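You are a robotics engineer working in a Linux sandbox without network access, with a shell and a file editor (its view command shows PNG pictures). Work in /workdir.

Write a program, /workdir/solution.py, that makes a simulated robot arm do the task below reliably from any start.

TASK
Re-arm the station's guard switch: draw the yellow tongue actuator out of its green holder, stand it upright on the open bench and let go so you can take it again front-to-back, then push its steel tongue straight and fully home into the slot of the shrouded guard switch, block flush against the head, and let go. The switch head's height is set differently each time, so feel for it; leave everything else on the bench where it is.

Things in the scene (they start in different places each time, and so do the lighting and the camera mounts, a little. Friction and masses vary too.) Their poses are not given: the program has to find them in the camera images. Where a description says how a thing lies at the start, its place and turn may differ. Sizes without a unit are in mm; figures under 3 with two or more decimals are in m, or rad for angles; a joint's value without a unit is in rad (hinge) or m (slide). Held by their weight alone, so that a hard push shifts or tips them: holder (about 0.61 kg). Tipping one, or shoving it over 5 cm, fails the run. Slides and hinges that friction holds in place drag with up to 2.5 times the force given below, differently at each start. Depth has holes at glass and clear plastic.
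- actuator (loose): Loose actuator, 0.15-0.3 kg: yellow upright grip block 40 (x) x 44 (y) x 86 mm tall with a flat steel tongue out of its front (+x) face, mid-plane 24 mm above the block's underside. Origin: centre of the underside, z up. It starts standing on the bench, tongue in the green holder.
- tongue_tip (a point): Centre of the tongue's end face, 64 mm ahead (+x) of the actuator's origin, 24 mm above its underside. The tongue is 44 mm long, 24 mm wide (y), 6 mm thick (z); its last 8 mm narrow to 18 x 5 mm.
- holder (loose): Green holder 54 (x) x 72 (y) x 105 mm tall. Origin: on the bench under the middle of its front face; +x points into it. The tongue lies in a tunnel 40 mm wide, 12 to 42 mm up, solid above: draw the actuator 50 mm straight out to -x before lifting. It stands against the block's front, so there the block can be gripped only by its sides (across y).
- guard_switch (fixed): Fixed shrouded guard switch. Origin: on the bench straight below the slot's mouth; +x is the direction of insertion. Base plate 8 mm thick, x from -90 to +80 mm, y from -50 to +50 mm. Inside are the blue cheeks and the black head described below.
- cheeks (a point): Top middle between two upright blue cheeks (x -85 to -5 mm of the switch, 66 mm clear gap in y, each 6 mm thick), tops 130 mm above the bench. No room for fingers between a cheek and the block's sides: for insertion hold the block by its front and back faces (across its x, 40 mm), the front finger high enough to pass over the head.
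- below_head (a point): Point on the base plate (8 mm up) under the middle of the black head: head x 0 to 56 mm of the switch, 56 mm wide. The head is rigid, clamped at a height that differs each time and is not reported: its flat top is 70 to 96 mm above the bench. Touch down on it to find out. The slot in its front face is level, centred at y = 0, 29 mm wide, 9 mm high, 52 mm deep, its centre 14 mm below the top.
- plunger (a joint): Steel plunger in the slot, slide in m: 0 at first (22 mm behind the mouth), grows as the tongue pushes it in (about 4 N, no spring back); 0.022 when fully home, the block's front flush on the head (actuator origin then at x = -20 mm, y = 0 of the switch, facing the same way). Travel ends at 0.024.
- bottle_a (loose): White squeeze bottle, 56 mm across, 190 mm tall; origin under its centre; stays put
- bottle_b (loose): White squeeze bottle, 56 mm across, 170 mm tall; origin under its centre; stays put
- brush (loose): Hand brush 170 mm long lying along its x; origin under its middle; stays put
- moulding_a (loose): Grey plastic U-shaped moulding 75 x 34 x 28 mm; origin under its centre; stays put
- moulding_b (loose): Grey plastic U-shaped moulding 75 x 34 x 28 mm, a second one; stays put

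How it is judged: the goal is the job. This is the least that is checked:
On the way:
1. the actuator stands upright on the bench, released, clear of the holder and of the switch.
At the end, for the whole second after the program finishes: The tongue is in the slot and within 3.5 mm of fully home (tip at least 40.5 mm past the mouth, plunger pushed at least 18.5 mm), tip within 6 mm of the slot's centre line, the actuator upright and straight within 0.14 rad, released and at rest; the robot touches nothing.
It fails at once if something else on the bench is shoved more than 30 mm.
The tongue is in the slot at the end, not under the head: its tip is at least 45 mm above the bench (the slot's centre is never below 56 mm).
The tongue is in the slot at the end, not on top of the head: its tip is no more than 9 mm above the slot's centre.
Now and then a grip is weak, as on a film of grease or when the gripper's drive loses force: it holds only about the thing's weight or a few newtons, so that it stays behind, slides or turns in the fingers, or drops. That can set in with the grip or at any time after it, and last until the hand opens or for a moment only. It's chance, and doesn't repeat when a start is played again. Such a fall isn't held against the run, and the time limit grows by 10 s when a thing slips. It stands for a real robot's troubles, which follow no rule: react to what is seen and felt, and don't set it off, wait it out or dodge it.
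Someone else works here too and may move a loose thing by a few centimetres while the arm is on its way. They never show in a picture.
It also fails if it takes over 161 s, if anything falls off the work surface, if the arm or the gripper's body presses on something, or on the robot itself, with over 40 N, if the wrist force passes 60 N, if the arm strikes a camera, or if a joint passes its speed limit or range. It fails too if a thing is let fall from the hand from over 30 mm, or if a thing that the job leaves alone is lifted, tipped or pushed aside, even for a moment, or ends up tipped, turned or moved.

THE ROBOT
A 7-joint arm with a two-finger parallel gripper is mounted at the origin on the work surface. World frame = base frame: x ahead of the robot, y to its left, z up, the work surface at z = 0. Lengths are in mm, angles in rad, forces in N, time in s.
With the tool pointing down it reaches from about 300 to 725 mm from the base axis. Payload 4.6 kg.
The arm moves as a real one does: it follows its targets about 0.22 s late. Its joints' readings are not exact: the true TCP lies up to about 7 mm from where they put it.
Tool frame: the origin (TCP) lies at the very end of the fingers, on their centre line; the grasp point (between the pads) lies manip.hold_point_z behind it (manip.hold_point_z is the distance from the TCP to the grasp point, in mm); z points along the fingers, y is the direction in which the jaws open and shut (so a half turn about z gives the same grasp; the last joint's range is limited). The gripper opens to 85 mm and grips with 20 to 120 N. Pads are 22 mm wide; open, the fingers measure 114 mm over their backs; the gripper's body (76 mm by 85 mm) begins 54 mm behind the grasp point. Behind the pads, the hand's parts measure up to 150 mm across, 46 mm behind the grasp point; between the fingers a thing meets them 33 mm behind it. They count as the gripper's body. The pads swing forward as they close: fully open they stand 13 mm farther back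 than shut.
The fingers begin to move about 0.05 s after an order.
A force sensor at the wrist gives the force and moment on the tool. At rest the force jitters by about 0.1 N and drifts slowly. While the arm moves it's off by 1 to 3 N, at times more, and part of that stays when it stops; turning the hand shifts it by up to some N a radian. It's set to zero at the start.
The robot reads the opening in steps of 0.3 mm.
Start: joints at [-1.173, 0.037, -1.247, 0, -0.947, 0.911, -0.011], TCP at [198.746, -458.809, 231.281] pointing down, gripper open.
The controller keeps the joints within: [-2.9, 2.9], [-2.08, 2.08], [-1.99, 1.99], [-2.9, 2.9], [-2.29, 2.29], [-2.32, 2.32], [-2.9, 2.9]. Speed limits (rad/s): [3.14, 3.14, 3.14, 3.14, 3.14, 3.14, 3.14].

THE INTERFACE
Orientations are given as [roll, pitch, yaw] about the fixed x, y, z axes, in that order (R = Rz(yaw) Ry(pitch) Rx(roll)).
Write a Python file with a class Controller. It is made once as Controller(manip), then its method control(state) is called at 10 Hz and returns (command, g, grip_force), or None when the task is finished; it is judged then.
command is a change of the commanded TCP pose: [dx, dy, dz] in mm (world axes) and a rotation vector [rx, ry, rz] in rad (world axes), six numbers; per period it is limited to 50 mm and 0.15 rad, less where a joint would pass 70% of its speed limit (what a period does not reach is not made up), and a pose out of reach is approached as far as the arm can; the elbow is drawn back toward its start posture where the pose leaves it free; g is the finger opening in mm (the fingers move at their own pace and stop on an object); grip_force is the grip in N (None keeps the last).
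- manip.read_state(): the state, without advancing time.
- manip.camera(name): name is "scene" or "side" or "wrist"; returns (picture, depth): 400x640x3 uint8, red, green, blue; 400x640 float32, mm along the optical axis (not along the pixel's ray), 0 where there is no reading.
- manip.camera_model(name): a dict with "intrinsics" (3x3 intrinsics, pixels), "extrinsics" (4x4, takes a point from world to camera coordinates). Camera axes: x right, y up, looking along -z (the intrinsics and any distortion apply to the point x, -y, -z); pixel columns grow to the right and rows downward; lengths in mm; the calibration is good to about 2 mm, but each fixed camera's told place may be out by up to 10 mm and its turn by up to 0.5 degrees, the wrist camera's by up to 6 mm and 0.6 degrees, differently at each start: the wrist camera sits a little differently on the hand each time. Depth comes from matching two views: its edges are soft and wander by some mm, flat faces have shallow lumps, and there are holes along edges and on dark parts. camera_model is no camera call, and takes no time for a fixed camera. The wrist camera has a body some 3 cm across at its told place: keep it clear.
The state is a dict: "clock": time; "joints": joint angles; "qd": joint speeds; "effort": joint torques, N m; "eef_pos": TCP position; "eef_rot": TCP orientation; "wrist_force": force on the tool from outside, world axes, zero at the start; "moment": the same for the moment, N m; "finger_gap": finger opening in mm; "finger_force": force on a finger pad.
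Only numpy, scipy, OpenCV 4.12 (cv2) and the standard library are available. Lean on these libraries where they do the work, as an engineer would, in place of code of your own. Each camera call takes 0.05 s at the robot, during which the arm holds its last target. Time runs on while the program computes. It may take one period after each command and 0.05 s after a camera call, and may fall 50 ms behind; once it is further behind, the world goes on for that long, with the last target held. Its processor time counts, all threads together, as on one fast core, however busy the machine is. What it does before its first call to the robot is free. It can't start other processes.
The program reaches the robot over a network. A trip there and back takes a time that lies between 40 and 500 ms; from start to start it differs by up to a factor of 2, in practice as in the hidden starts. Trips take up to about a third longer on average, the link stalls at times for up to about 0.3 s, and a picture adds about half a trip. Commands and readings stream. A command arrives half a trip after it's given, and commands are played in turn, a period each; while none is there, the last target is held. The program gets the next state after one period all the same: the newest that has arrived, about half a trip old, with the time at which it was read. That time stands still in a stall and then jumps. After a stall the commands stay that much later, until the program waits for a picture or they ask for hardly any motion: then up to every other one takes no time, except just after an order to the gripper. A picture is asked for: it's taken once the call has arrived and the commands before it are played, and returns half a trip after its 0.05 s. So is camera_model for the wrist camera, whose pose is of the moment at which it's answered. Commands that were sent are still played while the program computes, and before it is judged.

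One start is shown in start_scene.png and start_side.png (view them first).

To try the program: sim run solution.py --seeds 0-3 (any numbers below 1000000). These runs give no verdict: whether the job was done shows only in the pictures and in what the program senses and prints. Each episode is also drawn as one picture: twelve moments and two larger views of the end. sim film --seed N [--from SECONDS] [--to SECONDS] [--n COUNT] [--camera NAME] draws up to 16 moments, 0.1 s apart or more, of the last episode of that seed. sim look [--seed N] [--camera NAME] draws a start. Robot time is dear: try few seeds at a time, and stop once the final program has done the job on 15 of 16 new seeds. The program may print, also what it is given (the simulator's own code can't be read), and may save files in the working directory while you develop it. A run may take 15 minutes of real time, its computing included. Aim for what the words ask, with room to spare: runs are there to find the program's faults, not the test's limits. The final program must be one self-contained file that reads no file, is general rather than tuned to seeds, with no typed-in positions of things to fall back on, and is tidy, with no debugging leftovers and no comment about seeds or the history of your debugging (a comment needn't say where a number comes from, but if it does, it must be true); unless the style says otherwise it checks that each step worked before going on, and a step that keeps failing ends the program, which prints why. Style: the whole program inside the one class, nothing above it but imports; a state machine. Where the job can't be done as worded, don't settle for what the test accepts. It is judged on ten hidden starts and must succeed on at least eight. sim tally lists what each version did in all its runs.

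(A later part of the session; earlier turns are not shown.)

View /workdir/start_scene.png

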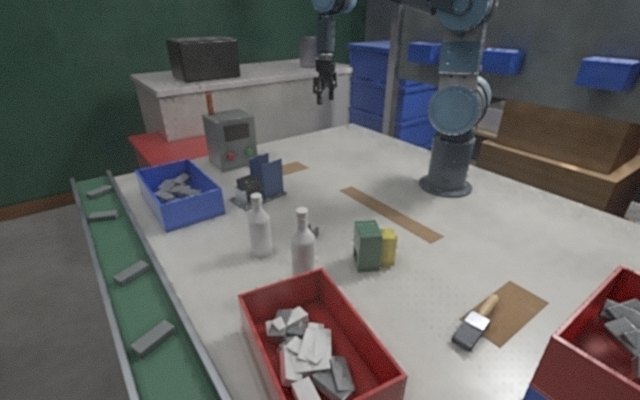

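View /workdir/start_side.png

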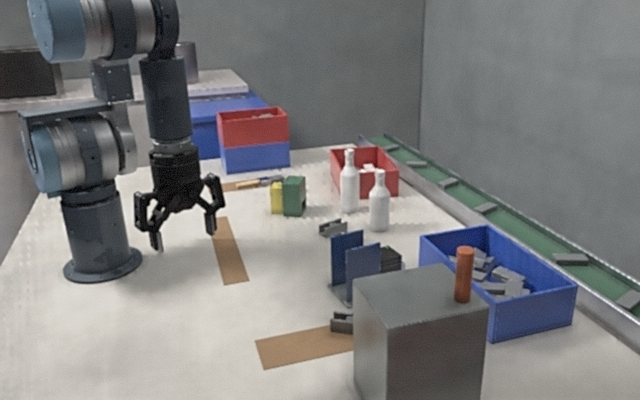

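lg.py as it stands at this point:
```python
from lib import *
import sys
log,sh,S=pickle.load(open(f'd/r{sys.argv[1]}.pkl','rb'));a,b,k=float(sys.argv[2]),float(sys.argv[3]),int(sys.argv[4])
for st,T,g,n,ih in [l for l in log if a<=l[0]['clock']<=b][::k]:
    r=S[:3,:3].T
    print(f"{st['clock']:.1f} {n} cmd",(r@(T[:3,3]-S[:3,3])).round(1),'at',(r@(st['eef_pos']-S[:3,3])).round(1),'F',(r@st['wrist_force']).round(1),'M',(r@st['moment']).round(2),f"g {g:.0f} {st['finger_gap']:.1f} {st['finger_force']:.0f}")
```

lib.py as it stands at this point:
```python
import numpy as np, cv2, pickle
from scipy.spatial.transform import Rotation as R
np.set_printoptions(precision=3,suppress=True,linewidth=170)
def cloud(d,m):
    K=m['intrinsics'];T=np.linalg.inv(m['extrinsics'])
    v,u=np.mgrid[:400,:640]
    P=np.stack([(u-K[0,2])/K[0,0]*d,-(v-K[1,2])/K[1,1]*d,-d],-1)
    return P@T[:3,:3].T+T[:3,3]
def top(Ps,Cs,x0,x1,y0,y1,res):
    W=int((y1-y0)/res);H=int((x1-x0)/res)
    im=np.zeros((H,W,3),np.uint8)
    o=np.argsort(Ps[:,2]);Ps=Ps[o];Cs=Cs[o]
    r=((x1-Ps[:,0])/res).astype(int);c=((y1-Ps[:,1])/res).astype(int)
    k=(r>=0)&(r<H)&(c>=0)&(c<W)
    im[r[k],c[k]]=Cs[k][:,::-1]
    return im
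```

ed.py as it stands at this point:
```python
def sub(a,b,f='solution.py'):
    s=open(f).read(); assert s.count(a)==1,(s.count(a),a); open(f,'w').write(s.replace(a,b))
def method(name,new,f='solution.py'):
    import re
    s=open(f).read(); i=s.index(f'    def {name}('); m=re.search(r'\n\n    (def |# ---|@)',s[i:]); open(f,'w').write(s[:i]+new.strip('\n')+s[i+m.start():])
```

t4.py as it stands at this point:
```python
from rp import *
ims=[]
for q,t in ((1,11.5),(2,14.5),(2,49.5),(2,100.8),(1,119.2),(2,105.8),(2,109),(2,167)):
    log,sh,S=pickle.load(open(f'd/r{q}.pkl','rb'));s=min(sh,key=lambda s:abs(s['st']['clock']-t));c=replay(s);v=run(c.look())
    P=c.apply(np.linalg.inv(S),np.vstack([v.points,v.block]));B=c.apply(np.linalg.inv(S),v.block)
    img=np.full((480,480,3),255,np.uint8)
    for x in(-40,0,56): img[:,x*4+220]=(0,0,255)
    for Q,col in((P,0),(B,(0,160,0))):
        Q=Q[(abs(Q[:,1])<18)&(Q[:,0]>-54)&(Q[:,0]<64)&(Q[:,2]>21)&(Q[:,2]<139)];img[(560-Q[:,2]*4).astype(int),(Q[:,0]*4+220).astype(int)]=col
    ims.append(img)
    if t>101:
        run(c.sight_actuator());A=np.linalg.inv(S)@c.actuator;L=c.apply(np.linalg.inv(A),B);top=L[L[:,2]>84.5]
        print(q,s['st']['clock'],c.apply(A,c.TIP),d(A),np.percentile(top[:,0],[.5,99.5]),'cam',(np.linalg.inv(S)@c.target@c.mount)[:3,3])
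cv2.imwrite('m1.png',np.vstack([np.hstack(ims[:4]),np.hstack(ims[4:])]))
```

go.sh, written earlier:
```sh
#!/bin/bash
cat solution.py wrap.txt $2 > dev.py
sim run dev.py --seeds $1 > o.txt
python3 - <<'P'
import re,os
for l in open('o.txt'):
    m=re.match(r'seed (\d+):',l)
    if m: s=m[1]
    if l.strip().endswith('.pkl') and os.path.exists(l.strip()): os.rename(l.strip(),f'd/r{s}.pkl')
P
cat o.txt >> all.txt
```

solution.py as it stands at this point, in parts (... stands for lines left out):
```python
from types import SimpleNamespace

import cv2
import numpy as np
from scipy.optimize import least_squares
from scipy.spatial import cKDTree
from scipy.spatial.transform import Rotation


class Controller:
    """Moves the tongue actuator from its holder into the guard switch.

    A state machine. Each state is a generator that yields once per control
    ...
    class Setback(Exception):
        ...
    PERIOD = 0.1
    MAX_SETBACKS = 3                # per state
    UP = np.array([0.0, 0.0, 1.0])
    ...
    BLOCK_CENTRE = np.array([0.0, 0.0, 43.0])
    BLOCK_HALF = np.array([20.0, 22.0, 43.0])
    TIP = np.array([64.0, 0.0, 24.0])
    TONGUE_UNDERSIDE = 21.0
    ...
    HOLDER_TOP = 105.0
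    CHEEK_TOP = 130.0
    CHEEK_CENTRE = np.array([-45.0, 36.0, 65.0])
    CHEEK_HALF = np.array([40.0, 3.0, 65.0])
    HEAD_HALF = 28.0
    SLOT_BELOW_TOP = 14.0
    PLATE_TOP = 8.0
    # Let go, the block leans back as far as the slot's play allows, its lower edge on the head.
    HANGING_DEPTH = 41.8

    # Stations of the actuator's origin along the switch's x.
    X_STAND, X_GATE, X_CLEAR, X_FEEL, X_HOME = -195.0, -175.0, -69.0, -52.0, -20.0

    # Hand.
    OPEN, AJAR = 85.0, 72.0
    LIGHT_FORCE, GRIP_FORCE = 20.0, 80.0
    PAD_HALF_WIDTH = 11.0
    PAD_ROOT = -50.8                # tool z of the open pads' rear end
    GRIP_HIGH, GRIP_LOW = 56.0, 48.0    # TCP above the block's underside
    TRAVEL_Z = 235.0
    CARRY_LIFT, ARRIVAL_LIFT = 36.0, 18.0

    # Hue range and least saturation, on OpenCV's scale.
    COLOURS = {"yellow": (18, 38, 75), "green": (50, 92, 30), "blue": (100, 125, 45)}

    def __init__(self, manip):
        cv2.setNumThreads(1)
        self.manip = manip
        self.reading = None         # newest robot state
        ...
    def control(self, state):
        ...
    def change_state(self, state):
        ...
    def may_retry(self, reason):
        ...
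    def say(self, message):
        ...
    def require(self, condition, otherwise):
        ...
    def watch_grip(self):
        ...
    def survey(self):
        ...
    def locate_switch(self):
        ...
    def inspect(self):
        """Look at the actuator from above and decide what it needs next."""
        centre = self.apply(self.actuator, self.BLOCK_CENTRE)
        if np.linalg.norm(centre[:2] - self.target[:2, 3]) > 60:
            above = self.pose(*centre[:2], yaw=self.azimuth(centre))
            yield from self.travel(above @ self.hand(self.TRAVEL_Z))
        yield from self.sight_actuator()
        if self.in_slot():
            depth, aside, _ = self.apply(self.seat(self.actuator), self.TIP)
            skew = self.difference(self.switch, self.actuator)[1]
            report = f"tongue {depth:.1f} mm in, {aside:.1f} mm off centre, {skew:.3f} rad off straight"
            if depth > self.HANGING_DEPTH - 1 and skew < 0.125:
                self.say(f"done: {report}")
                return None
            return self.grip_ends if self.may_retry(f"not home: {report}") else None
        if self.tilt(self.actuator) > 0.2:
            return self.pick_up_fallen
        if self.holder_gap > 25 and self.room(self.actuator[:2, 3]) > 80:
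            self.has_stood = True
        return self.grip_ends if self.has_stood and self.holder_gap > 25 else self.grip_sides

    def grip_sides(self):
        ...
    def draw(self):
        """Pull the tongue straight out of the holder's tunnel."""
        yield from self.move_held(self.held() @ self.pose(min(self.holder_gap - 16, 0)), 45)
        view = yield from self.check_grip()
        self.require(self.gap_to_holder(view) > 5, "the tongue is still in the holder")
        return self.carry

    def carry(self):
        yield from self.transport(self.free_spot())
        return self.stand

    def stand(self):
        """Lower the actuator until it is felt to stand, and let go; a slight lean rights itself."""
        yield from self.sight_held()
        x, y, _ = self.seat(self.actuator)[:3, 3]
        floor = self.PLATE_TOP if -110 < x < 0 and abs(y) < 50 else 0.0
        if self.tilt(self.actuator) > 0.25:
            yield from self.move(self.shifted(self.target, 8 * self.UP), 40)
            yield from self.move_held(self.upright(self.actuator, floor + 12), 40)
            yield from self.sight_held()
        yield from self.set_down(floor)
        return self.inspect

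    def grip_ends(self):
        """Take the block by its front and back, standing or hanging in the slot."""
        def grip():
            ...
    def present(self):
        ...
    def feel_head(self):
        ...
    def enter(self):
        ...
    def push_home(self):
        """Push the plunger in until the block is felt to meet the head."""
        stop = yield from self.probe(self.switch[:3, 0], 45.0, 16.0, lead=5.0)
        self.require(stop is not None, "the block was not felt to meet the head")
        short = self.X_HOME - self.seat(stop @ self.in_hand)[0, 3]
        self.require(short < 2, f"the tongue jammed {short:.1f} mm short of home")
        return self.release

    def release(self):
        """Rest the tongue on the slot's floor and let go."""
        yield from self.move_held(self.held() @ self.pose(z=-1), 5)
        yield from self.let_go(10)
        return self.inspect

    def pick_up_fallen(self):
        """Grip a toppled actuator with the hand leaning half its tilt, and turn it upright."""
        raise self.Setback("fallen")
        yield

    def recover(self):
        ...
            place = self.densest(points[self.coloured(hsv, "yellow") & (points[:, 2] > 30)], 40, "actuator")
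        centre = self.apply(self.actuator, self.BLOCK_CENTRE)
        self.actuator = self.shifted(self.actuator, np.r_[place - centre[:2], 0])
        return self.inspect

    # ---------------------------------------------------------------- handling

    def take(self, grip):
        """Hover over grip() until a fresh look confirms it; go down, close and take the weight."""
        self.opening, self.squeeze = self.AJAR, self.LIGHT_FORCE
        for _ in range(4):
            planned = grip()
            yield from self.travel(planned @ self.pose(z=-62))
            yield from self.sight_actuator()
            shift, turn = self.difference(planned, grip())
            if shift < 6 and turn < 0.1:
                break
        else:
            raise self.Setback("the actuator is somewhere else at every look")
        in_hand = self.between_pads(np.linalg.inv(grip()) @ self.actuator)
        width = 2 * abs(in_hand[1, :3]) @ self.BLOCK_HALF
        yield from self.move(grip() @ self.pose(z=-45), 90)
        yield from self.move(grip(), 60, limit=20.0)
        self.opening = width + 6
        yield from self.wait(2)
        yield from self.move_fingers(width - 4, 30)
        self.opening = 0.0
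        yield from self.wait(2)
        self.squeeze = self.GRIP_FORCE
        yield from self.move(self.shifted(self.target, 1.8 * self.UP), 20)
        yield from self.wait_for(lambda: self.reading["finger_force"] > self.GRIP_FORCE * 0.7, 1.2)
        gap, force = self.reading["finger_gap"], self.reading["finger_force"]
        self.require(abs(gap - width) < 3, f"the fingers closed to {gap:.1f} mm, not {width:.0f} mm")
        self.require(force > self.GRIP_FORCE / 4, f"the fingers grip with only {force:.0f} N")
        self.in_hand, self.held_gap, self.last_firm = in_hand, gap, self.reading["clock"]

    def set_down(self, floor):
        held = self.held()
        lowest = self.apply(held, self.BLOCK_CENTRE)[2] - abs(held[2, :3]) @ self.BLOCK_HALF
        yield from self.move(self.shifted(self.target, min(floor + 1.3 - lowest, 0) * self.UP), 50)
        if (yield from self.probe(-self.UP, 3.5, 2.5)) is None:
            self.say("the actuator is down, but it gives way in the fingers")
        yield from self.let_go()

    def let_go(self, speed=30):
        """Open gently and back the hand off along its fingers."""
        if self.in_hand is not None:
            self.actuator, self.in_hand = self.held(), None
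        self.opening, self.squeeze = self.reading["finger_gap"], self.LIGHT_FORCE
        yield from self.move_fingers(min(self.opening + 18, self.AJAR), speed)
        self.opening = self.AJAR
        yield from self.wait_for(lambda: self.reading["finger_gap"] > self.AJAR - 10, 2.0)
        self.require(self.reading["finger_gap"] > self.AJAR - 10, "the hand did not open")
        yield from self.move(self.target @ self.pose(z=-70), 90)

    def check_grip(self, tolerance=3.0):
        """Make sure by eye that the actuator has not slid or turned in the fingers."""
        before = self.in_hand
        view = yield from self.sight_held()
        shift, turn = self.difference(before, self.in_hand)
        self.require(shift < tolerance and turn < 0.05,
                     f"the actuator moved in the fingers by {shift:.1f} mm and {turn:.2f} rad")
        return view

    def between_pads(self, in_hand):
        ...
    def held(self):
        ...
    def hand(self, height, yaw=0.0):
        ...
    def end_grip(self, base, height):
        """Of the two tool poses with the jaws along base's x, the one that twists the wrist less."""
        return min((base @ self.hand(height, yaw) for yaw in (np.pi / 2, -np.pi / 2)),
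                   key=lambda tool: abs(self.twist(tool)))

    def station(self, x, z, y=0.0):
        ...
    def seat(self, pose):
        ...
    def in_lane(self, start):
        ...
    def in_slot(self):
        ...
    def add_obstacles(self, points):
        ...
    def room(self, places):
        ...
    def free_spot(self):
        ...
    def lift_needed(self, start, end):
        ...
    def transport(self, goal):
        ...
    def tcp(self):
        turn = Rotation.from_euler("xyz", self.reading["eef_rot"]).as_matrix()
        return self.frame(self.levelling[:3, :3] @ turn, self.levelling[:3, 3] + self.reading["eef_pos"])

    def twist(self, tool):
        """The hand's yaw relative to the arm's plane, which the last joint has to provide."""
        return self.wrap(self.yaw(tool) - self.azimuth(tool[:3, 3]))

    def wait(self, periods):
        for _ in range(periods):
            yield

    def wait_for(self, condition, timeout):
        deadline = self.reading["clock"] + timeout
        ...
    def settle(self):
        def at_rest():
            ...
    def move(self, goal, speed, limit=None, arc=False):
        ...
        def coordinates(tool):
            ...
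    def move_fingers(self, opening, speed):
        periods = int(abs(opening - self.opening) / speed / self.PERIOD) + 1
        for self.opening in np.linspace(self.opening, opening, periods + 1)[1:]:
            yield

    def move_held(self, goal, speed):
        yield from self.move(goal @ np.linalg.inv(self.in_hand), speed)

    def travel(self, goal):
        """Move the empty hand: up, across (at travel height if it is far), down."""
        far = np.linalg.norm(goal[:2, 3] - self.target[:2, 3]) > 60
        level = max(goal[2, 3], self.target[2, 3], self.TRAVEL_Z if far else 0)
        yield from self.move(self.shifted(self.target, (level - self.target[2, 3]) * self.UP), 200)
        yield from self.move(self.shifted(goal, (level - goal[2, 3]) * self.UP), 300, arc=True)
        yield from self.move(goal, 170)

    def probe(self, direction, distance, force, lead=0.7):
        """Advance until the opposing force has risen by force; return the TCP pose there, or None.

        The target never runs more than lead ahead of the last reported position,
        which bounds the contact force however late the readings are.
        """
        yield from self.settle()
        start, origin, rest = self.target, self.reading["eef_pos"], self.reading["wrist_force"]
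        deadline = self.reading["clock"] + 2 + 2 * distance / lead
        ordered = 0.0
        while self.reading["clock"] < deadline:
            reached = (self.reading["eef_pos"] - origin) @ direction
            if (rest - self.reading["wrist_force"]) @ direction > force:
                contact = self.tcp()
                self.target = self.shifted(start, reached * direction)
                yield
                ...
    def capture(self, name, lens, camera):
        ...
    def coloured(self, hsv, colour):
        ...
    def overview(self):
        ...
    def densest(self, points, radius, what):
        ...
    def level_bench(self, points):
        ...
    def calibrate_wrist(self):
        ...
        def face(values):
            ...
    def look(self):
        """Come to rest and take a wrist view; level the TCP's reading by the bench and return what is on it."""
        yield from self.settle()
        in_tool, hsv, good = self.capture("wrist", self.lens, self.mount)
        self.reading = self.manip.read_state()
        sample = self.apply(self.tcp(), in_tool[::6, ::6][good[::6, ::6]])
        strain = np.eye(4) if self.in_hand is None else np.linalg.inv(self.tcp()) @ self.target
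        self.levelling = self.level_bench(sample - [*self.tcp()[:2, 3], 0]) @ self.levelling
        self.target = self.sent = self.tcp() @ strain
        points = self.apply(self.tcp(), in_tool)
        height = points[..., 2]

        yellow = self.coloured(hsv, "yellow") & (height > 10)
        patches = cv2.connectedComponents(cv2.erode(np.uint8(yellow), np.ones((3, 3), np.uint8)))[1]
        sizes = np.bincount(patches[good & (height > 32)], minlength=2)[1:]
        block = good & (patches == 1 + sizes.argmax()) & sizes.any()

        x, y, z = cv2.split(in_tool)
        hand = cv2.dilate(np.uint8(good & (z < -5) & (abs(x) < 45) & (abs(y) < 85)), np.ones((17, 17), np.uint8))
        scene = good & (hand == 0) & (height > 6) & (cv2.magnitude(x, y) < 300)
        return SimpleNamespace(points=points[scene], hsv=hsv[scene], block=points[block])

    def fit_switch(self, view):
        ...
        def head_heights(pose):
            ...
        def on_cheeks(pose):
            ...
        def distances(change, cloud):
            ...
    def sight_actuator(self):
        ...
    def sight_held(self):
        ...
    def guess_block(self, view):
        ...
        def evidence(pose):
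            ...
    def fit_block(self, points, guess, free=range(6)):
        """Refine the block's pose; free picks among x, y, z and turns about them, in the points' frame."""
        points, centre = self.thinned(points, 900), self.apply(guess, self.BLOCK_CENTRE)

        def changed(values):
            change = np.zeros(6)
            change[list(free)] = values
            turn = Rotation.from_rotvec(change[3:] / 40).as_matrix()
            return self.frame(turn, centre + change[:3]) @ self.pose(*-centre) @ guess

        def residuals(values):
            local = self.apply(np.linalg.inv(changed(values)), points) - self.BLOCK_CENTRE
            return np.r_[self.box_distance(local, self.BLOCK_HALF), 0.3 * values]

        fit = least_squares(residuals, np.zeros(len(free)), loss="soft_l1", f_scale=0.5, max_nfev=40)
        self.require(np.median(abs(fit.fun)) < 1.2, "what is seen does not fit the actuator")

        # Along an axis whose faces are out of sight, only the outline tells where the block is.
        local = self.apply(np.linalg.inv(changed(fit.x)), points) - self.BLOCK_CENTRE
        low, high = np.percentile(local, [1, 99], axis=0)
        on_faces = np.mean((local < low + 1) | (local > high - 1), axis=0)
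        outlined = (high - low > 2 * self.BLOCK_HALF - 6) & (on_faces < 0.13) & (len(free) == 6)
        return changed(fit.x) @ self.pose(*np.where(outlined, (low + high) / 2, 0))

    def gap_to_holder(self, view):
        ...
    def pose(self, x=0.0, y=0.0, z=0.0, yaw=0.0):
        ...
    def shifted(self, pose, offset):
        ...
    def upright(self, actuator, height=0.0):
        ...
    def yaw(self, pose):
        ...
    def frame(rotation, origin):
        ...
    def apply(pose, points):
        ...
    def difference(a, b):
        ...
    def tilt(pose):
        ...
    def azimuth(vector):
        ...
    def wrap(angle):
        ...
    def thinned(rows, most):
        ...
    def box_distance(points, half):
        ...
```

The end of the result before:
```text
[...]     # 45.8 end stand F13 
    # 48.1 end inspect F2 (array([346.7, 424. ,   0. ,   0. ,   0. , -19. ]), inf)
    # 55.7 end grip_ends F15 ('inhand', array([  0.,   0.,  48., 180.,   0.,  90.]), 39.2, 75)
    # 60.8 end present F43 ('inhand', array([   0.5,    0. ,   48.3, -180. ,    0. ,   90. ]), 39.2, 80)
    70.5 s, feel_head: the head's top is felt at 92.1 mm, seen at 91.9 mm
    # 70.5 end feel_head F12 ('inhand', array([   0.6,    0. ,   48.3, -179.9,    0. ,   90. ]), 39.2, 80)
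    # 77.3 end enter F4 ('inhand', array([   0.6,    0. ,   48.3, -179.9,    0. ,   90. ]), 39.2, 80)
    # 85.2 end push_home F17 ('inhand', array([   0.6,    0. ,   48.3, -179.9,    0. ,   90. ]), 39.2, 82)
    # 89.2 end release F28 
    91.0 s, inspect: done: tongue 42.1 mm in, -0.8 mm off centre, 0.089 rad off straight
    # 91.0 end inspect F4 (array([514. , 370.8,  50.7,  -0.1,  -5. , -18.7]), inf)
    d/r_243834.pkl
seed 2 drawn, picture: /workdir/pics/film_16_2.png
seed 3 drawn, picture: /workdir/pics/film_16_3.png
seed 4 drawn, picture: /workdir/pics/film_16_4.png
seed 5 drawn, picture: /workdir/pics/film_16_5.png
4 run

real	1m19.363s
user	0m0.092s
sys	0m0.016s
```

```bash
cd /workdir; python3 lg.py 2 78.2 83 1; echo; python3 lg.py 5 55 57.5 1; python3 lg.py 5 36 46 4
```

```text
78.2 push_home cmd [-16.9   0.1  97.1] at [-22.1   0.2 100.6] F [-6.7 -0.6 -1.4] M [0.01 1.34 0.04] g 0 39.2 81
78.3 push_home cmd [-16.4   0.1  97.1] at [-21.7   0.2 100.6] F [-6.8 -0.7 -1.2] M [-0.    1.35  0.04] g 0 39.2 81
78.4 push_home cmd [-15.9   0.1  97.1] at [-21.2   0.2 100.6] F [-6.9 -1.  -1.4] M [-0.01  1.34  0.05] g 0 39.2 81
78.5 push_home cmd [-15.4   0.1  97.1] at [-20.7   0.2 100.6] F [-6.6 -0.6 -1.3] M [-0.01  1.35  0.04] g 0 39.2 81
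78.6 push_home cmd [-14.9   0.1  97.1] at [-20.2   0.2 100.6] F [-6.4 -0.9 -1.1] M [-0.01  1.33  0.04] g 0 39.2 81
78.7 push_home cmd [-14.8   0.1  97.1] at [-20.1   0.2 100.5] F [-9.5 -0.9 -0.5] M [-0.03  1.88  0.08] g 0 39.2 81
78.8 push_home cmd [-14.7   0.1  97.1] at [-20.    0.2 100.4] F [-11.8  -0.8   0.6] M [-0.05  2.4   0.14] g 0 39.2 81
78.9 push_home cmd [-14.7   0.1  97.1] at [-20.    0.3 100.2] F [-14.3  -1.3   1.2] M [-0.05  2.87  0.18] g 0 39.2 81
79.0 push_home cmd [-19.7   0.1  97.1] at [-19.9   0.3 100.2] F [-17.3  -0.8   3.7] M [-0.09  3.38  0.2 ] g 0 39.2 81
79.1 release cmd [-19.7   0.1  97. ] at [-19.9   0.3 100.2] F [-20.8  -1.3   6.4] M [-0.14  3.91  0.24] g 0 39.2 82
79.2 release cmd [-19.7   0.1  96.7] at [-19.9   0.3 100.2] F [-23.9  -1.2   8.5] M [-0.18  4.43  0.27] g 0 39.2 82
79.3 release cmd [-19.7   0.1  96.4] at [-19.8   0.3 100.2] F [-27.6  -1.2  11. ] M [-0.23  4.94  0.3 ] g 0 39.2 82
79.4 release cmd [-19.7   0.1  96.2] at [-19.8   0.3 100.2] F [-29.6  -1.3  12.6] M [-0.24  5.29  0.33] g 0 39.2 83
79.5 release cmd [-19.7   0.1  96.1] at [-19.8   0.3 100.3] F [-30.9  -1.2  13.6] M [-0.25  5.48  0.34] g 0 39.2 83
79.6 release cmd [-19.7   0.1  96.1] at [-19.8   0.3 100.3] F [-30.6  -1.1  12.5] M [-0.25  5.45  0.35] g 40 39.2 83
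79.7 release cmd [-19.7   0.1  96.1] at [-19.9   0.3 100.3] F [-19.2  -2.4   1. ] M [-0.42  3.78  0.25] g 41 39.2 81
79.8 release cmd [-19.7   0.1  96.1] at [-20.    0.3 100.2] F [-10.2  -2.2  -4.1] M [-0.33  2.18  0.11] g 42 39.2 81
79.9 release cmd [-19.7   0.1  96.1] at [-20.    0.3 100.3] F [-7.4 -0.9 -3.9] M [-0.03  1.61  0.09] g 43 39.2 81
80.0 release cmd [-19.7   0.1  96.1] at [-20.1   0.3 100.3] F [-6.6 -0.8 -2.7] M [-0.06  1.45  0.06] g 44 39.2 81
80.1 release cmd [-19.7   0.1  96.1] at [-20.1   0.3 100.2] F [-7.2 -0.7 -0.6] M [0.01 1.41 0.08] g 45 39.2 81
80.2 release cmd [-19.7   0.1  96.1] at [-19.8   0.3 100.2] F [-5.5 -0.6  0.6] M [-0.04  1.02  0.03] g 46 40.0 3
80.3 release cmd [-19.7   0.1  96.1] at [-19.4   0.3 100.3] F [-4.2 -0.9  0.2] M [0.01 0.69 0.02] g 47 41.1 2
80.4 release cmd [-19.7   0.1  96.1] at [-19.2   0.3 100.3] F [-1.9 -0.4 -0.3] M [0.04 0.19 0.02] g 48 42.2 1
80.5 release cmd [-19.7   0.1  96.1] at [-19.2   0.3 100.3] F [-0.7 -0.7 -0.4] M [0.02 0.05 0.01] g 49 43.0 0
80.6 release cmd [-19.7   0.1  96.1] at [-19.2   0.3 100.3] F [-0.5 -0.6 -0.3] M [-0.01  0.02  0.  ] g 50 44.1 0
80.7 release cmd [-19.7   0.1  96.1] at [-19.3   0.3 100.2] F [-0.6 -0.5 -0.3] M [0.01 0.03 0.02] g 51 44.9 0
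80.8 release cmd [-19.7   0.1  96.1] at [-19.4   0.3 100.1] F [-0.5 -0.6 -0.2] M [0.   0.03 0.01] g 52 45.9 0
80.9 release cmd [-19.7   0.1  96.1] at [-19.6   0.3 100.1] F [-0.5 -0.7 -0.2] M [0.01 0.02 0.02] g 53 46.7 0
81.0 release cmd [-19.7   0.1  96.1] at [-19.6   0.3 100. ] F [-0.7 -0.5 -0.1] M [-0.01  0.04  0.01] g 53 47.8 0
81.1 release cmd [-19.7   0.1  96.1] at [-19.6   0.3 100. ] F [-0.5 -0.4 -0.3] M [0.01 0.03 0.01] g 54 48.6 0
81.2 release cmd [-19.7   0.1  96.1] at [-19.7   0.3 100. ] F [-0.7 -0.6 -0.1] M [0.01 0.03 0.01] g 55 49.7 0
81.3 release cmd [-19.7   0.1  96.1] at [-19.7   0.3 100. ] F [-0.4 -0.6 -0.2] M [0.   0.04 0.  ] g 56 50.5 0
81.4 release cmd [-19.7   0.1  96.1] at [-19.7   0.3 100. ] F [-0.5 -0.3 -0.1] M [0.01 0.03 0.01] g 57 51.5 0
81.5 release cmd [-19.7   0.1  96.1] at [-19.7   0.3 100. ] F [-0.7 -0.5 -0.1] M [0.01 0.05 0.01] g 72 52.6 0
81.6 release cmd [-19.7   0.1  96.1] at [-19.7   0.3 100. ] F [-0.4 -0.4 -0.4] M [0.02 0.03 0.01] g 72 53.4 0
81.7 release cmd [-19.7   0.1  96.1] at [-19.7   0.2 100. ] F [-0.5 -0.5 -0.1] M [0.02 0.03 0.02] g 72 54.5 0
81.8 release cmd [-19.7   0.1  96.1] at [-19.7   0.2 100. ] F [-0.6 -0.6 -0. ] M [0.01 0.02 0.01] g 72 55.3 0
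81.9 release cmd [-19.7   0.1  96.1] at [-19.7   0.2 100. ] F [-0.3 -0.7  0. ] M [ 0.01 -0.01 -0.  ] g 72 56.3 0
82.0 release cmd [-19.7   0.1  96.1] at [-19.7   0.2 100. ] F [-0.3 -0.5  0.1] M [ 0.01 -0.    0.01] g 72 57.1 0
82.1 release cmd [-19.7   0.1  97.8] at [-19.7   0.2 100. ] F [-0.3 -0.6  0.1] M [0.01 0.   0.  ] g 72 63.0 0
82.2 release cmd [-19.7   0.1 102.8] at [-19.7   0.2 100. ] F [-0.2 -0.8 -0.1] M [ 0.01 -0.01  0.01] g 72 71.8 0
82.3 release cmd [-19.7   0.1 110.5] at [-19.7   0.2 100. ] F [-0.4 -0.4  0.2] M [ 0.01 -0.01  0.01] g 72 72.1 0
82.4 release cmd [-19.7   0.1 120.3] at [-19.7   0.2 100. ] F [-0.2 -0.5 -0. ] M [0.   0.01 0.02] g 72 72.1 0
82.5 release cmd [-19.7   0.  131.1] at [-19.7   0.2 100. ] F [-0.4 -0.7 -0. ] M [ 0.01 -0.    0.01] g 72 72.1 0
82.6 release cmd [-19.7  -0.  141.9] at [-19.7   0.2 100. ] F [-0.2 -0.6 -0. ] M [-0.   -0.01  0.01] g 72 72.1 0
82.7 release cmd [-19.7  -0.1 151.7] at [-19.7   0.2 100. ] F [-0.4 -0.8  0.1] M [ 0.01 -0.    0.01] g 72 72.1 0
82.8 release cmd [-19.7  -0.1 159.4] at [-19.7   0.2 100.2] F [-0.5 -0.3 -0.1] M [0.01 0.01 0.03] g 72 72.1 0
82.9 release cmd [-19.7  -0.1 164.4] at [-20.    0.2 102.3] F [-0.7 -0.6 -0.6] M [ 0.01 -0.    0.  ] g 72 72.1 0

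55.1 grip_ends cmd [-195.5   -1.4   48.3] at [-195.5   -1.4   52. ] F [ 0.9 -3.4  0.2] M [-0.21 -0.05  0.13] g 0 43.5 0
55.2 grip_ends cmd [-195.5   -1.4   49.2] at [-195.5   -1.3   51.8] F [ 1.5 -3.6  0.8] M [-0.24 -0.18  0.13] g 0 41.1 0
55.3 grip_ends cmd [-195.5   -1.4   49.7] at [-195.5   -1.3   51.7] F [ 1.1 -3.4  0.2] M [-0.2  -0.08  0.14] g 0 41.1 0
55.4 grip_ends cmd [-195.5   -1.4   49.7] at [-195.5   -1.3   51.7] F [ 0.6 -5.4 13.7] M [-0.57  0.13  0.14] g 0 39.8 21
55.5 grip_ends cmd [-195.5   -1.4   49.7] at [-195.5   -1.3   51.7] F [ 0.8 -5.3 11.1] M [-0.57  0.2   0.15] g 0 39.8 20
55.6 grip_ends cmd [-195.5   -1.4   49.7] at [-195.5   -1.3   51.7] F [ 0.6 -5.6 11.6] M [-0.59  0.2   0.14] g 0 39.8 20
55.7 present cmd [-195.5   -1.    49.9] at [-195.4   -1.2   51.8] F [ -2.6 -10.9  41.5] M [-1.61  0.79  0.13] g 0 39.2 75
55.8 present cmd [-195.5   -0.3   50.4] at [-195.4   -1.1   51.8] F [ 0.7 -5.9 11. ] M [-0.71  0.18  0.16] g 0 39.2 79
55.9 present cmd [-195.5   -0.    50.7] at [-195.4   -1.1   51.8] F [ 0.4 -6.1 10.9] M [-0.69  0.19  0.15] g 0 39.2 79
56.0 present cmd [-195.5   -0.    51.9] at [-195.4   -1.1   51.8] F [ 0.5 -5.6  9. ] M [-0.64  0.18  0.16] g 0 39.2 79
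56.1 present cmd [-195.5   -0.    55.5] at [-195.4   -1.1   51.9] F [ 1.4 -3.3  2.3] M [-0.14 -0.07  0.13] g 0 39.2 80
56.2 present cmd [-195.5   -0.    61.3] at [-195.6   -1.5   51.9] F [ 0.8 -3.5 -2. ] M [-0.22 -0.03  0.13] g 0 39.2 80
56.3 present cmd [-195.5   -0.    68.8] at [-195.6   -1.5   52.3] F [ 0.8 -3.6 -2. ] M [-0.21 -0.03  0.14] g 0 39.2 80
56.4 present cmd [-195.5   -0.    77.5] at [-195.6   -1.5   52.7] F [ 0.8 -3.4 -1.9] M [-0.2  -0.03  0.14] g 0 39.2 80
56.5 present cmd [-195.5   -0.    86.8] at [-195.5   -1.3   53.1] F [ 0.8 -3.5 -2. ] M [-0.21 -0.04  0.13] g 0 39.2 80
56.6 present cmd [-195.5   -0.    96.2] at [-195.4   -0.8   53.9] F [ 0.7 -3.4 -1.9] M [-0.2  -0.04  0.14] g 0 39.2 80
56.7 present cmd [-195.5   -0.   104.9] at [-195.5   -0.4   54.4] F [ 0.6 -3.6 -2. ] M [-0.22 -0.03  0.13] g 0 39.2 80
56.8 present cmd [-195.5   -0.   112.4] at [-195.5   -0.2   55. ] F [ 0.8 -3.3 -1.8] M [-0.21 -0.05  0.14] g 0 39.2 80
56.9 present cmd [-195.5   -0.   118.1] at [-195.5   -0.1   56.4] F [ 0.8 -3.8 -2.2] M [-0.22 -0.05  0.13] g 0 39.2 80
57.0 present cmd [-195.5   -0.   121.7] at [-195.5   -0.2   60.1] F [ 0.8 -3.2 -2.8] M [-0.2  -0.03  0.13] g 0 39.2 80
57.1 present cmd [-195.5   -0.   122.9] at [-195.5   -0.1   65.8] F [ 0.9 -3.  -3.1] M [-0.2  -0.04  0.14] g 0 39.2 80
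57.2 present cmd [-194.5   -0.   122.9] at [-195.4    0.    73.1] F [ 0.8 -3.4 -2.1] M [-0.21 -0.04  0.13] g 0 39.2 80
57.3 present cmd [-191.3   -0.   122.9] at [-195.4    0.1   81.5] F [ 0.8 -3.3 -2.1] M [-0.2  -0.05  0.14] g 0 39.2 80
57.4 present cmd [-186.1   -0.   122.9] at [-195.4    0.1   90.4] F [ 0.5 -3.3 -2.6] M [-0.21 -0.05  0.12] g 0 39.2 80
57.5 present cmd [-179.    -0.   122.9] at [-195.4    0.1   99.3] F [ 0.7 -3.4 -1.9] M [-0.2  -0.04  0.13] g 0 39.2 80
36.1 carry cmd [-195.9    0.   101.4] at [-179.8  -34.9  105.4] F [-0.5 -0.7 -2.7] M [-0.04  0.07  0.06] g 0 42.7 81
36.5 stand cmd [-195.9    0.   101.4] at [-191.4   -9.8  105.4] F [-0.6 -1.3 -2.3] M [-0.05  0.06  0.05] g 0 42.7 81
36.9 stand cmd [-195.9    0.   101.4] at [-195.5   -0.8  105.4] F [-0.6 -1.5 -2.3] M [-0.05  0.07  0.06] g 0 42.7 81
37.3 stand cmd [-195.9    0.   101.4] at [-195.8   -0.1  105.4] F [-0.8 -1.6 -1.9] M [-0.07  0.05  0.06] g 0 42.7 81
37.7 stand cmd [-195.8   -0.1  101. ] at [-195.8   -0.   105.5] F [-0.6 -1.3 -2. ] M [-0.06  0.07  0.05] g 0 42.7 81
38.9 stand cmd [-195.8   -0.1   83.2] at [-195.9   -0.1  105.4] F [-0.6 -1.6 -2.1] M [-0.06  0.06  0.05] g 0 42.7 81
39.3 stand cmd [-195.8   -0.1   61.9] at [-195.8    0.3  104.5] F [-0.2 -1.4 -1.6] M [-0.04  0.06  0.06] g 0 42.7 81
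39.7 stand cmd [-195.8   -0.1   58.4] at [-195.9   -0.1   87.1] F [-0.6 -0.7 -2.4] M [-0.04  0.06  0.05] g 0 42.7 81
40.1 stand cmd [-195.8   -0.1   58.4] at [-195.9   -0.1   66.7] F [-1.1 -1.5 -1.8] M [-0.05  0.06  0.04] g 0 42.7 81
40.5 stand cmd [-195.8   -0.1   58.4] at [-195.9   -0.1   62.2] F [-1.  -1.3 -1.8] M [-0.03  0.07  0.06] g 0 42.7 81
40.9 stand cmd [-195.8   -0.1   58.4] at [-195.9   -0.1   62. ] F [-0.6 -1.5 -1.7] M [-0.05  0.07  0.05] g 0 42.7 81
41.3 stand cmd [-195.8   -0.1   58.1] at [-195.9   -0.    62. ] F [-0.8 -1.3 -1.7] M [-0.03  0.07  0.05] g 0 42.7 81
41.7 stand cmd [-195.8   -0.1   57.7] at [-195.9   -0.    61.9] F [-0.9 -1.4 -1.8] M [-0.05  0.08  0.05] g 0 42.7 81
42.1 stand cmd [-195.8   -0.1   57.5] at [-195.9    0.    61.7] F [-0.9 -1.2 -1.7] M [-0.03  0.07  0.06] g 0 42.7 81
42.5 stand cmd [-195.8   -0.1   57. ] at [-195.9   -0.1   61.3] F [-1.  -1.3 -2. ] M [-0.05  0.08  0.07] g 0 42.7 81
42.9 stand cmd [-195.8   -0.1   56.7] at [-195.9   -0.2   61. ] F [-1.  -1.3 -1.8] M [-0.05  0.07  0.05] g 0 42.7 81
43.3 stand cmd [-195.8   -0.1   56.3] at [-195.9   -0.2   60.6] F [-1.  -1.5 -0.6] M [-0.1   0.07  0.05] g 0 42.7 81
43.7 stand cmd [-195.8   -0.1   57. ] at [-195.9   -0.2   60.5] F [-0.8 -3.6  6.7] M [-0.54  0.1   0.05] g 49 42.7 82
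44.1 stand cmd [-195.8   -0.1   57. ] at [-195.9   -0.2   60.5] F [-1.5 -5.1 11.4] M [-0.81  0.24  0.05] g 61 42.7 83
44.5 stand cmd [-195.8   -0.1   57. ] at [-195.9   -0.2   60.2] F [-0.8 -1.3  0.1] M [-0.06  0.06  0.06] g 72 54.5 0
44.9 stand cmd [-195.9    0.    63.7] at [-195.9   -0.3   60.2] F [-0.7 -1.3  0.2] M [-0.05  0.06  0.06] g 72 72.1 0
45.3 stand cmd [-196.     0.8  102.8] at [-195.9   -0.3   60.3] F [-0.8 -1.6  0.1] M [-0.06  0.05  0.05] g 72 72.1 0
45.7 stand cmd [-196.1    1.2  127. ] at [-195.7    0.2   68.5] F [-0.7 -1.7 -0.2] M [-0.05  0.06  0.05] g 72 72.1 0
```

```bash
cd /workdir; cat > kin.py <<'E'
from lib import *
Q=[];P=[]
for q in (1,2,3,4,5):
    for l in pickle.load(open(f'd/r{q}.pkl','rb'))[0]: Q.append(l[0]['joints']);P.append(l[0]['eef_pos'])
Q=np.array(Q);P=np.array(P)
print(Q.min(0),Q.max(0))
r=P[:,0]*np.cos(Q[:,0])+P[:,1]*np.sin(Q[:,0]);print('lat',np.mean(-P[:,0]*np.sin(Q[:,0])+P[:,1]*np.cos(Q[:,0])))
a=np.cumsum(Q[:,[1,2,4,5]]*[1,-1,-1,1],1)
A=np.c_[np.ones(len(a)),np.exp(1j*a)];b=P[:,2]+1j*r
c=np.linalg.lstsq(A,b,rcond=None)[0];print(c.round(1),abs(A@c-b).std())
E
python3 kin.py
```

```text
[-1.173 -0.492 -1.944 -0.015 -1.231  0.433 -1.583] [ 0.937  0.592 -0.663  0.018 -0.625  1.251  1.503]
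lat 5.162781108806071
[295.2+2.1j 277.3-0.j  395.9-0.2j 139.3+0.2j 367.6+2.j ] 0.02830677714590137
```

```bash
cd /workdir; python3 - <<'E'
from ed import *
sub("-195.0, -175.0","-205.0, -185.0")
sub("85.0, 72.0","85.0, 68.0")
sub("45.0, 16.0, lead=5.0","45.0, 15.0, lead=4.4")
sub('''    TRAVEL_Z = 235.0
''','''    HOVER = 62.0
    TRAVEL_Z = 235.0
''')
sub('''    # Hue range''','''    # Spheres (x, y, z, radius) round the fingers, knuckles, camera, body and wrist.
    HAND_SPHERES = np.array([[0, 41, -22, 15], [0, -41, -22, 15], [0, 50, -70, 26], [0, -50, -70, 26],
                             [70, -18, -142, 30], [0, 0, -110, 55], [0, 0, -190, 60], [0, 0, -280, 60],
                             [0, 0, -370, 90]], float)

    # Hue range''')
sub("ARRIVAL_LIFT = 36.0, 18.0\n\n","ARRIVAL_LIFT = 36.0, 18.0\n")
sub('''        if np.linalg.norm(centre[:2] - self.target[:2, 3]) > 60:
''','''        if np.linalg.norm(centre[:2] - self.target[:2, 3]) > 60 or self.lean(self.target) > 0.2:
''')
sub('''        if self.tilt(self.actuator) > 0.2:
            return self.pick_up_fallen
        if self.holder_gap > 25 and self.room(self.actuator[:2, 3]) > 80:
            self.has_stood = True
        return self.grip_ends if self.has_stood and self.holder_gap > 25 else self.grip_sides
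''','''        if self.tilt(self.actuator) > 0.15:
            return self.grip_fallen if self.may_retry("the actuator is not upright") else None
        if self.holder_gap < 25:
            return self.grip_sides
        self.has_stood = self.has_stood or self.room(self.actuator[:2, 3]) > 75
        if self.has_stood:
            return self.grip_ends
        return self.grip_sides if self.may_retry("the actuator does not stand on open bench") else None
''')
method('carry','''
    def carry(self):
        yield from self.transport(self.free_spots(10)[0])
        return self.stand
''')
method('stand','''
    def stand(self):
        """Put the actuator down where it is; a slight lean rights itself when the hand opens."""
        yield from self.sight_held()
        if self.tilt(self.actuator) > 0.35:
            return self.turn_upright
        x, y, _ = self.seat(self.actuator)[:3, 3]
        yield from self.set_down(self.PLATE_TOP if -110 < x < 0 and abs(y) < 50 else 0.0, 1.3)
        return self.inspect
''')
sub('''        yield from self.let_go(10)
''','''        yield from self.let_go(10)
        yield from self.move(self.target @ self.pose(y=-self.mount[1, 3]), 90)    # camera square to the block
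''')
method('pick_up_fallen','''
    def grip_fallen(self):
        """Grip a toppled actuator at a slant that leaves room both now and when it is upright."""
        grasp, grips = self.GRIP_LOW + self.manip.hold_point_z, []
        for yaw in np.radians(range(0, 360, 90)):
            for slant in np.radians(range(-75, 76, 15)):
                pitch = self.frame(Rotation.from_euler("y", slant).as_matrix(), 0)
                tool = self.actuator @ self.hand(grasp, yaw) @ pitch @ self.pose(z=self.manip.hold_point_z)
                tool = self.shifted(tool, max(14 - tool[2, 3], 0) * self.UP)
                if self.lean(tool) < 0.9:
                    grips.append((tool, 10 * max(self.lean(tool), abs(slant))))
        grip = self.best_pose(grips)
        self.opening = self.AJAR
        yield from self.reach(grip @ self.pose(z=-self.HOVER))
        yield from self.close_on(grip)
        return self.turn_upright

    def turn_upright(self):
        """Stand a slantwise held actuator on the open bench."""
        spots = self.free_spots(50)[:25]
        tool = self.best_pose([(spot @ self.pose(yaw=yaw) @ np.linalg.inv(self.in_hand), abs(yaw) + rank / 5)
                               for rank, spot in enumerate(spots) for yaw in np.radians(range(-180, 180, 30))])
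        yield from self.reach(self.shifted(tool, self.ARRIVAL_LIFT * self.UP))
        yield from self.check_grip(8.0, 0.2)
        yield from self.set_down(0.0, 5.0)
        return self.inspect
''')
s=open('solution.py').read()
i=s.index("    def take(");j=s.index("    def let_go(")
s=s[:i]+'''    def take(self, grip):
        """Hover over grip() until a fresh look confirms it, then close on the actuator there."""
        self.opening = self.AJAR
        for _ in range(4):
            planned = grip()
            yield from self.travel(planned @ self.pose(z=-self.HOVER))
            yield from self.sight_actuator()
            self.require(self.tilt(self.actuator) < 0.2, "the actuator is no longer upright")
            shift, turn = self.difference(planned, grip())
            if shift < 6 and turn < 0.1:
                yield from self.close_on(grip())
                return
        raise self.Setback("the actuator is somewhere else at every look")

    def close_on(self, grip):
        """Go in and close lightly; ease the weight off before squeezing, which drives the pads forward."""
        in_hand = self.between_pads(np.linalg.inv(grip) @ self.actuator)
        width = 2 * abs(in_hand[1, :3]) @ self.BLOCK_HALF
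        yield from self.move(grip @ self.pose(z=-45), 90)
        yield from self.move(grip, 60, limit=20.0)
        self.opening, self.squeeze = width + 6, self.LIGHT_FORCE
        yield from self.wait(2)
        yield from self.move_fingers(width - 4, 30)
        self.opening = 0.0
        yield from self.move(self.shifted(self.target, 2 * self.UP), 30)
        yield from self.wait(3)
        self.squeeze = self.GRIP_FORCE
        yield from self.wait_for(lambda: self.reading["finger_force"] > self.GRIP_FORCE * 0.7, 1.2)
        gap, force = self.reading["finger_gap"], self.reading["finger_force"]
        self.require(abs(gap - width) < 3, f"the fingers closed to {gap:.1f} mm, not {width:.0f} mm")
        self.require(force > self.GRIP_FORCE / 4, f"the fingers grip with only {force:.0f} N")
        self.in_hand, self.held_gap, self.last_firm = in_hand, gap, self.reading["clock"]

    def set_down(self, floor, doubt):
        """Lower the actuator to within doubt of the floor, feel for the rest, and let go."""
        held = self.held()
        lowest = self.apply(held, self.BLOCK_CENTRE)[2] - abs(held[2, :3]) @ self.BLOCK_HALF
        yield from self.move(self.shifted(self.target, min(floor + doubt - lowest, 0) * self.UP), 50)
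        if (yield from self.probe(-self.UP, 2 * doubt + 1, 2.5)) is None:
            self.say("the actuator is down, but gives way in the fingers")
        yield from self.let_go()

'''+s[j:]
open('solution.py','w').write(s)
sub("def check_grip(self, tolerance=3.0):","def check_grip(self, most_shift=3.0, most_turn=0.05):")
sub("shift < tolerance and turn < 0.05","shift < most_shift and turn < most_turn")
sub('''the one that twists the wrist less."""''','''the one that is easier on the wrist."""''')
sub("key=lambda tool: abs(self.twist(tool)))","key=lambda tool: abs(self.twist(tool)) + 0.5 * abs(self.twist(tool) - self.twist(self.target)))")
method('free_spot','''
    def free_spots(self, spacing):
        """Poses on open bench in easy reach, those nearest the way into the switch first."""
        best = self.station(self.X_STAND, 0)
        grid = np.mgrid[-150:151:spacing, -300:301:spacing, 0:1].reshape(3, -1).T
        places = self.apply(best, grid)[:, :2]
        reach = np.linalg.norm(places, axis=1)
        grid = grid[(reach > 345) & (reach < 650) & (self.room(places) > 92)]
        self.require(len(grid), "there is no open bench to stand the actuator on")
        return [best @ self.pose(*offset) for offset in sorted(grid, key=np.linalg.norm)]

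    def best_pose(self, options):
        """Of (tool pose, cost) pairs, a cheap one that the wrist can take with the hand clear of things."""
        scored = []
        for tool, cost in options:
            centres, radii = self.apply(tool, self.HAND_SPHERES[:, :3]), self.HAND_SPHERES[:, 3]
            if abs(self.twist(tool)) < 2.1 and 285 < np.linalg.norm(centres[-1, :2]) < 720:
                across = cdist(centres[:, :2], self.obstacles[:, :2])
                above = np.maximum(centres[:, 2:] - self.obstacles[:, 2], 0)
                nearest = np.partition(np.hypot(across, above), 2, axis=1)[:, 2]
                clearance = (np.minimum(nearest, centres[:, 2]) - radii).min()
                if clearance > 2:
                    scored.append((cost + abs(self.twist(tool)) - min(clearance, 12), tool))
        self.require(scored, "the hand has no room to turn the actuator upright")
        return min(scored, key=lambda option: option[0])[1]
''')
sub("from scipy.spatial.transform","from scipy.spatial.distance import cdist\nfrom scipy.spatial.transform")
method('travel','''
    def travel(self, goal):
        """Move up, across (at travel height if it is far or the hand leans) and down."""
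        far = np.linalg.norm(goal[:2, 3] - self.target[:2, 3]) > 60
        leaning = max(self.lean(goal), self.lean(self.target)) > 0.2
        level = max(goal[2, 3], self.target[2, 3], self.TRAVEL_Z if far or leaning else 0)
        yield from self.move(self.shifted(self.target, (level - self.target[2, 3]) * self.UP), 220)
        yield from self.move(self.shifted(goal, (level - goal[2, 3]) * self.UP), 360, arc=True)
        yield from self.move(goal, 190)

    def reach(self, goal):
        """Travel to an awkward pose, making sure well above it that the arm can follow."""
        yield from self.travel(self.shifted(goal, 60 * self.UP))
        yield from self.settle()
        shift, turn = self.difference(self.target, self.tcp())
        self.target = self.sent = self.tcp()
        self.require(shift < 15 and turn < 0.1, "the arm cannot take up the pose")
        yield from self.move(goal, 120)
''')
sub('''    def wait(self,''','''    def lean(self, tool):
        return np.pi - self.tilt(tool)

    def wait(self,''')
sub('''        strain = np.eye(4) if self.in_hand is None else np.linalg.inv(self.tcp()) @ self.target
        self.levelling = self.level_bench(sample - [*self.tcp()[:2, 3], 0]) @ self.levelling
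''','''        loaded = self.in_hand is not None and self.seat(self.held())[0, 3] > -self.TIP[0] and self.in_lane(-125)
        strain = np.linalg.inv(self.tcp()) @ self.target if loaded else np.eye(4)
        if self.lean(self.target) < 0.5:
            self.levelling = self.level_bench(sample - [*self.tcp()[:2, 3], 0]) @ self.levelling
''')
sub('''        on_faces = np.mean((local < low + 1) | (local > high - 1), axis=0)
        outlined = (high - low > 2 * self.BLOCK_HALF - 6) & (on_faces < 0.13) & (len(free) == 6)
''','''        near_face = abs(local) > self.BLOCK_HALF - 4
        on_faces = near_face[near_face.sum(axis=1) == 1].sum(axis=0)
        outlined = (high - low > 2 * self.BLOCK_HALF - 6) & (on_faces < 15) & (len(free) == 6)
''')
E
python3 t4.py; time ./go.sh 6-13; grep -v "^    # " o.txt | grep -v -e pkl -e printed
```

```text
1 119.1583 [42.039 -1.092 69.673] [-19.7  -0.8  40.3   0.1  -4.9  -0.2] [-18.251  18.128] cam [-29.828  70.114 311.983]
2 84.9167 [42.791 -1.805 75.02 ] [-18.7  -1.4  45.1   0.1  -5.4  -0.3] [-18.616  18.34 ] cam [ -1.6   -73.687 308.953]
2 84.9167 [42.791 -1.805 75.02 ] [-18.7  -1.4  45.1   0.1  -5.4  -0.3] [-18.616  18.34 ] cam [ -1.6   -73.687 308.953]
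2 84.9167 [42.791 -1.805 75.02 ] [-18.7  -1.4  45.1   0.1  -5.4  -0.3] [-18.616  18.34 ] cam [ -1.6   -73.687 308.953]
seed 6: ran (82.67 s, 0.16 s of it while the program computed)
  peaks (forces smoothed over 0.04 s; joint_speed as a share of its limit): {'wrist_N': 29.06, 'joint_speed': 0.44}
    59.4 s, feel_head: the head's top is felt at 90.4 mm, seen at 90.4 mm
    81.0 s, inspect: done: tongue 42.7 mm in, 0.5 mm off centre, 0.084 rad off straight
seed 7: ran (79.29 s, 0.08 s of it while the program computed)
  peaks (forces smoothed over 0.04 s; joint_speed as a share of its limit): {'wrist_N': 26.87, 'joint_speed': 0.5}
    57.5 s, feel_head: the head's top is felt at 84.6 mm, seen at 84.4 mm
    77.7 s, inspect: done: tongue 42.1 mm in, -0.3 mm off centre, 0.083 rad off straight
seed 8: ran (80.28 s, 0.3 s of it while the program computed)
  peaks (forces smoothed over 0.04 s; joint_speed as a share of its limit): {'wrist_N': 27.25, 'joint_speed': 0.47}
    58.5 s, feel_head: the head's top is felt at 81.2 mm, seen at 81.0 mm
    78.7 s, inspect: done: tongue 42.4 mm in, -0.8 mm off centre, 0.090 rad off straight
seed 9: ran (85.32 s, 0.5 s of it while the program computed)
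  peaks (forces smoothed over 0.04 s; joint_speed as a share of its limit): {'wrist_N': 28.4, 'joint_speed': 0.48}
    61.1 s, feel_head: the head's top is felt at 90.6 mm, seen at 90.5 mm
    83.6 s, inspect: done: tongue 42.0 mm in, -1.1 mm off centre, 0.094 rad off straight
seed 10: ran (78.35 s, 0.22 s of it while the program computed)
  peaks (forces smoothed over 0.04 s; joint_speed as a share of its limit): {'wrist_N': 26.01, 'joint_speed': 0.47}
    56.9 s, feel_head: the head's top is felt at 94.7 mm, seen at 94.6 mm
    76.8 s, inspect: done: tongue 42.3 mm in, -1.1 mm off centre, 0.087 rad off straight
seed 11: ran (88.11 s, 0.26 s of it while the program computed)
  peaks (forces smoothed over 0.04 s; joint_speed as a share of its limit): {'wrist_N': 26.76, 'joint_speed': 0.47}
    65.0 s, feel_head: the head's top is felt at 90.6 mm, seen at 90.4 mm
    86.5 s, inspect: done: tongue 41.9 mm in, 0.5 mm off centre, 0.082 rad off straight
seed 12: ran (88.48 s, 0.18 s of it while the program computed)
  peaks (forces smoothed over 0.04 s; joint_speed as a share of its limit): {'wrist_N': 25.72, 'joint_speed': 0.39}
    66.0 s, feel_head: the head's top is felt at 81.4 mm, seen at 81.5 mm
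    86.9 s, inspect: done: tongue 42.5 mm in, -0.5 mm off centre, 0.089 rad off straight
seed 13: ran (85.14 s, 0.2 s of it while the program computed)
  peaks (forces smoothed over 0.04 s; joint_speed as a share of its limit): {'wrist_N': 24.85, 'joint_speed': 0.39}
    63.3 s, feel_head: the head's top is felt at 80.6 mm, seen at 80.6 mm
    83.5 s, inspect: done: tongue 42.5 mm in, 0.2 mm off centre, 0.087 rad off straight
seed 6 drawn, picture: /workdir/pics/film_24_6.png
seed 7 drawn, picture: /workdir/pics/film_24_7.png
seed 8 drawn, picture: /workdir/pics/film_24_8.png
seed 9 drawn, picture: /workdir/pics/film_24_9.png
seed 10 drawn, picture: /workdir/pics/film_24_10.png
seed 11 drawn, picture: /workdir/pics/film_24_11.png
seed 12 drawn, picture: /workdir/pics/film_24_12.png
seed 13 drawn, picture: /workdir/pics/film_24_13.png
8 run

real	3m18.496s
user	0m0.097s
sys	0m0.022s
```

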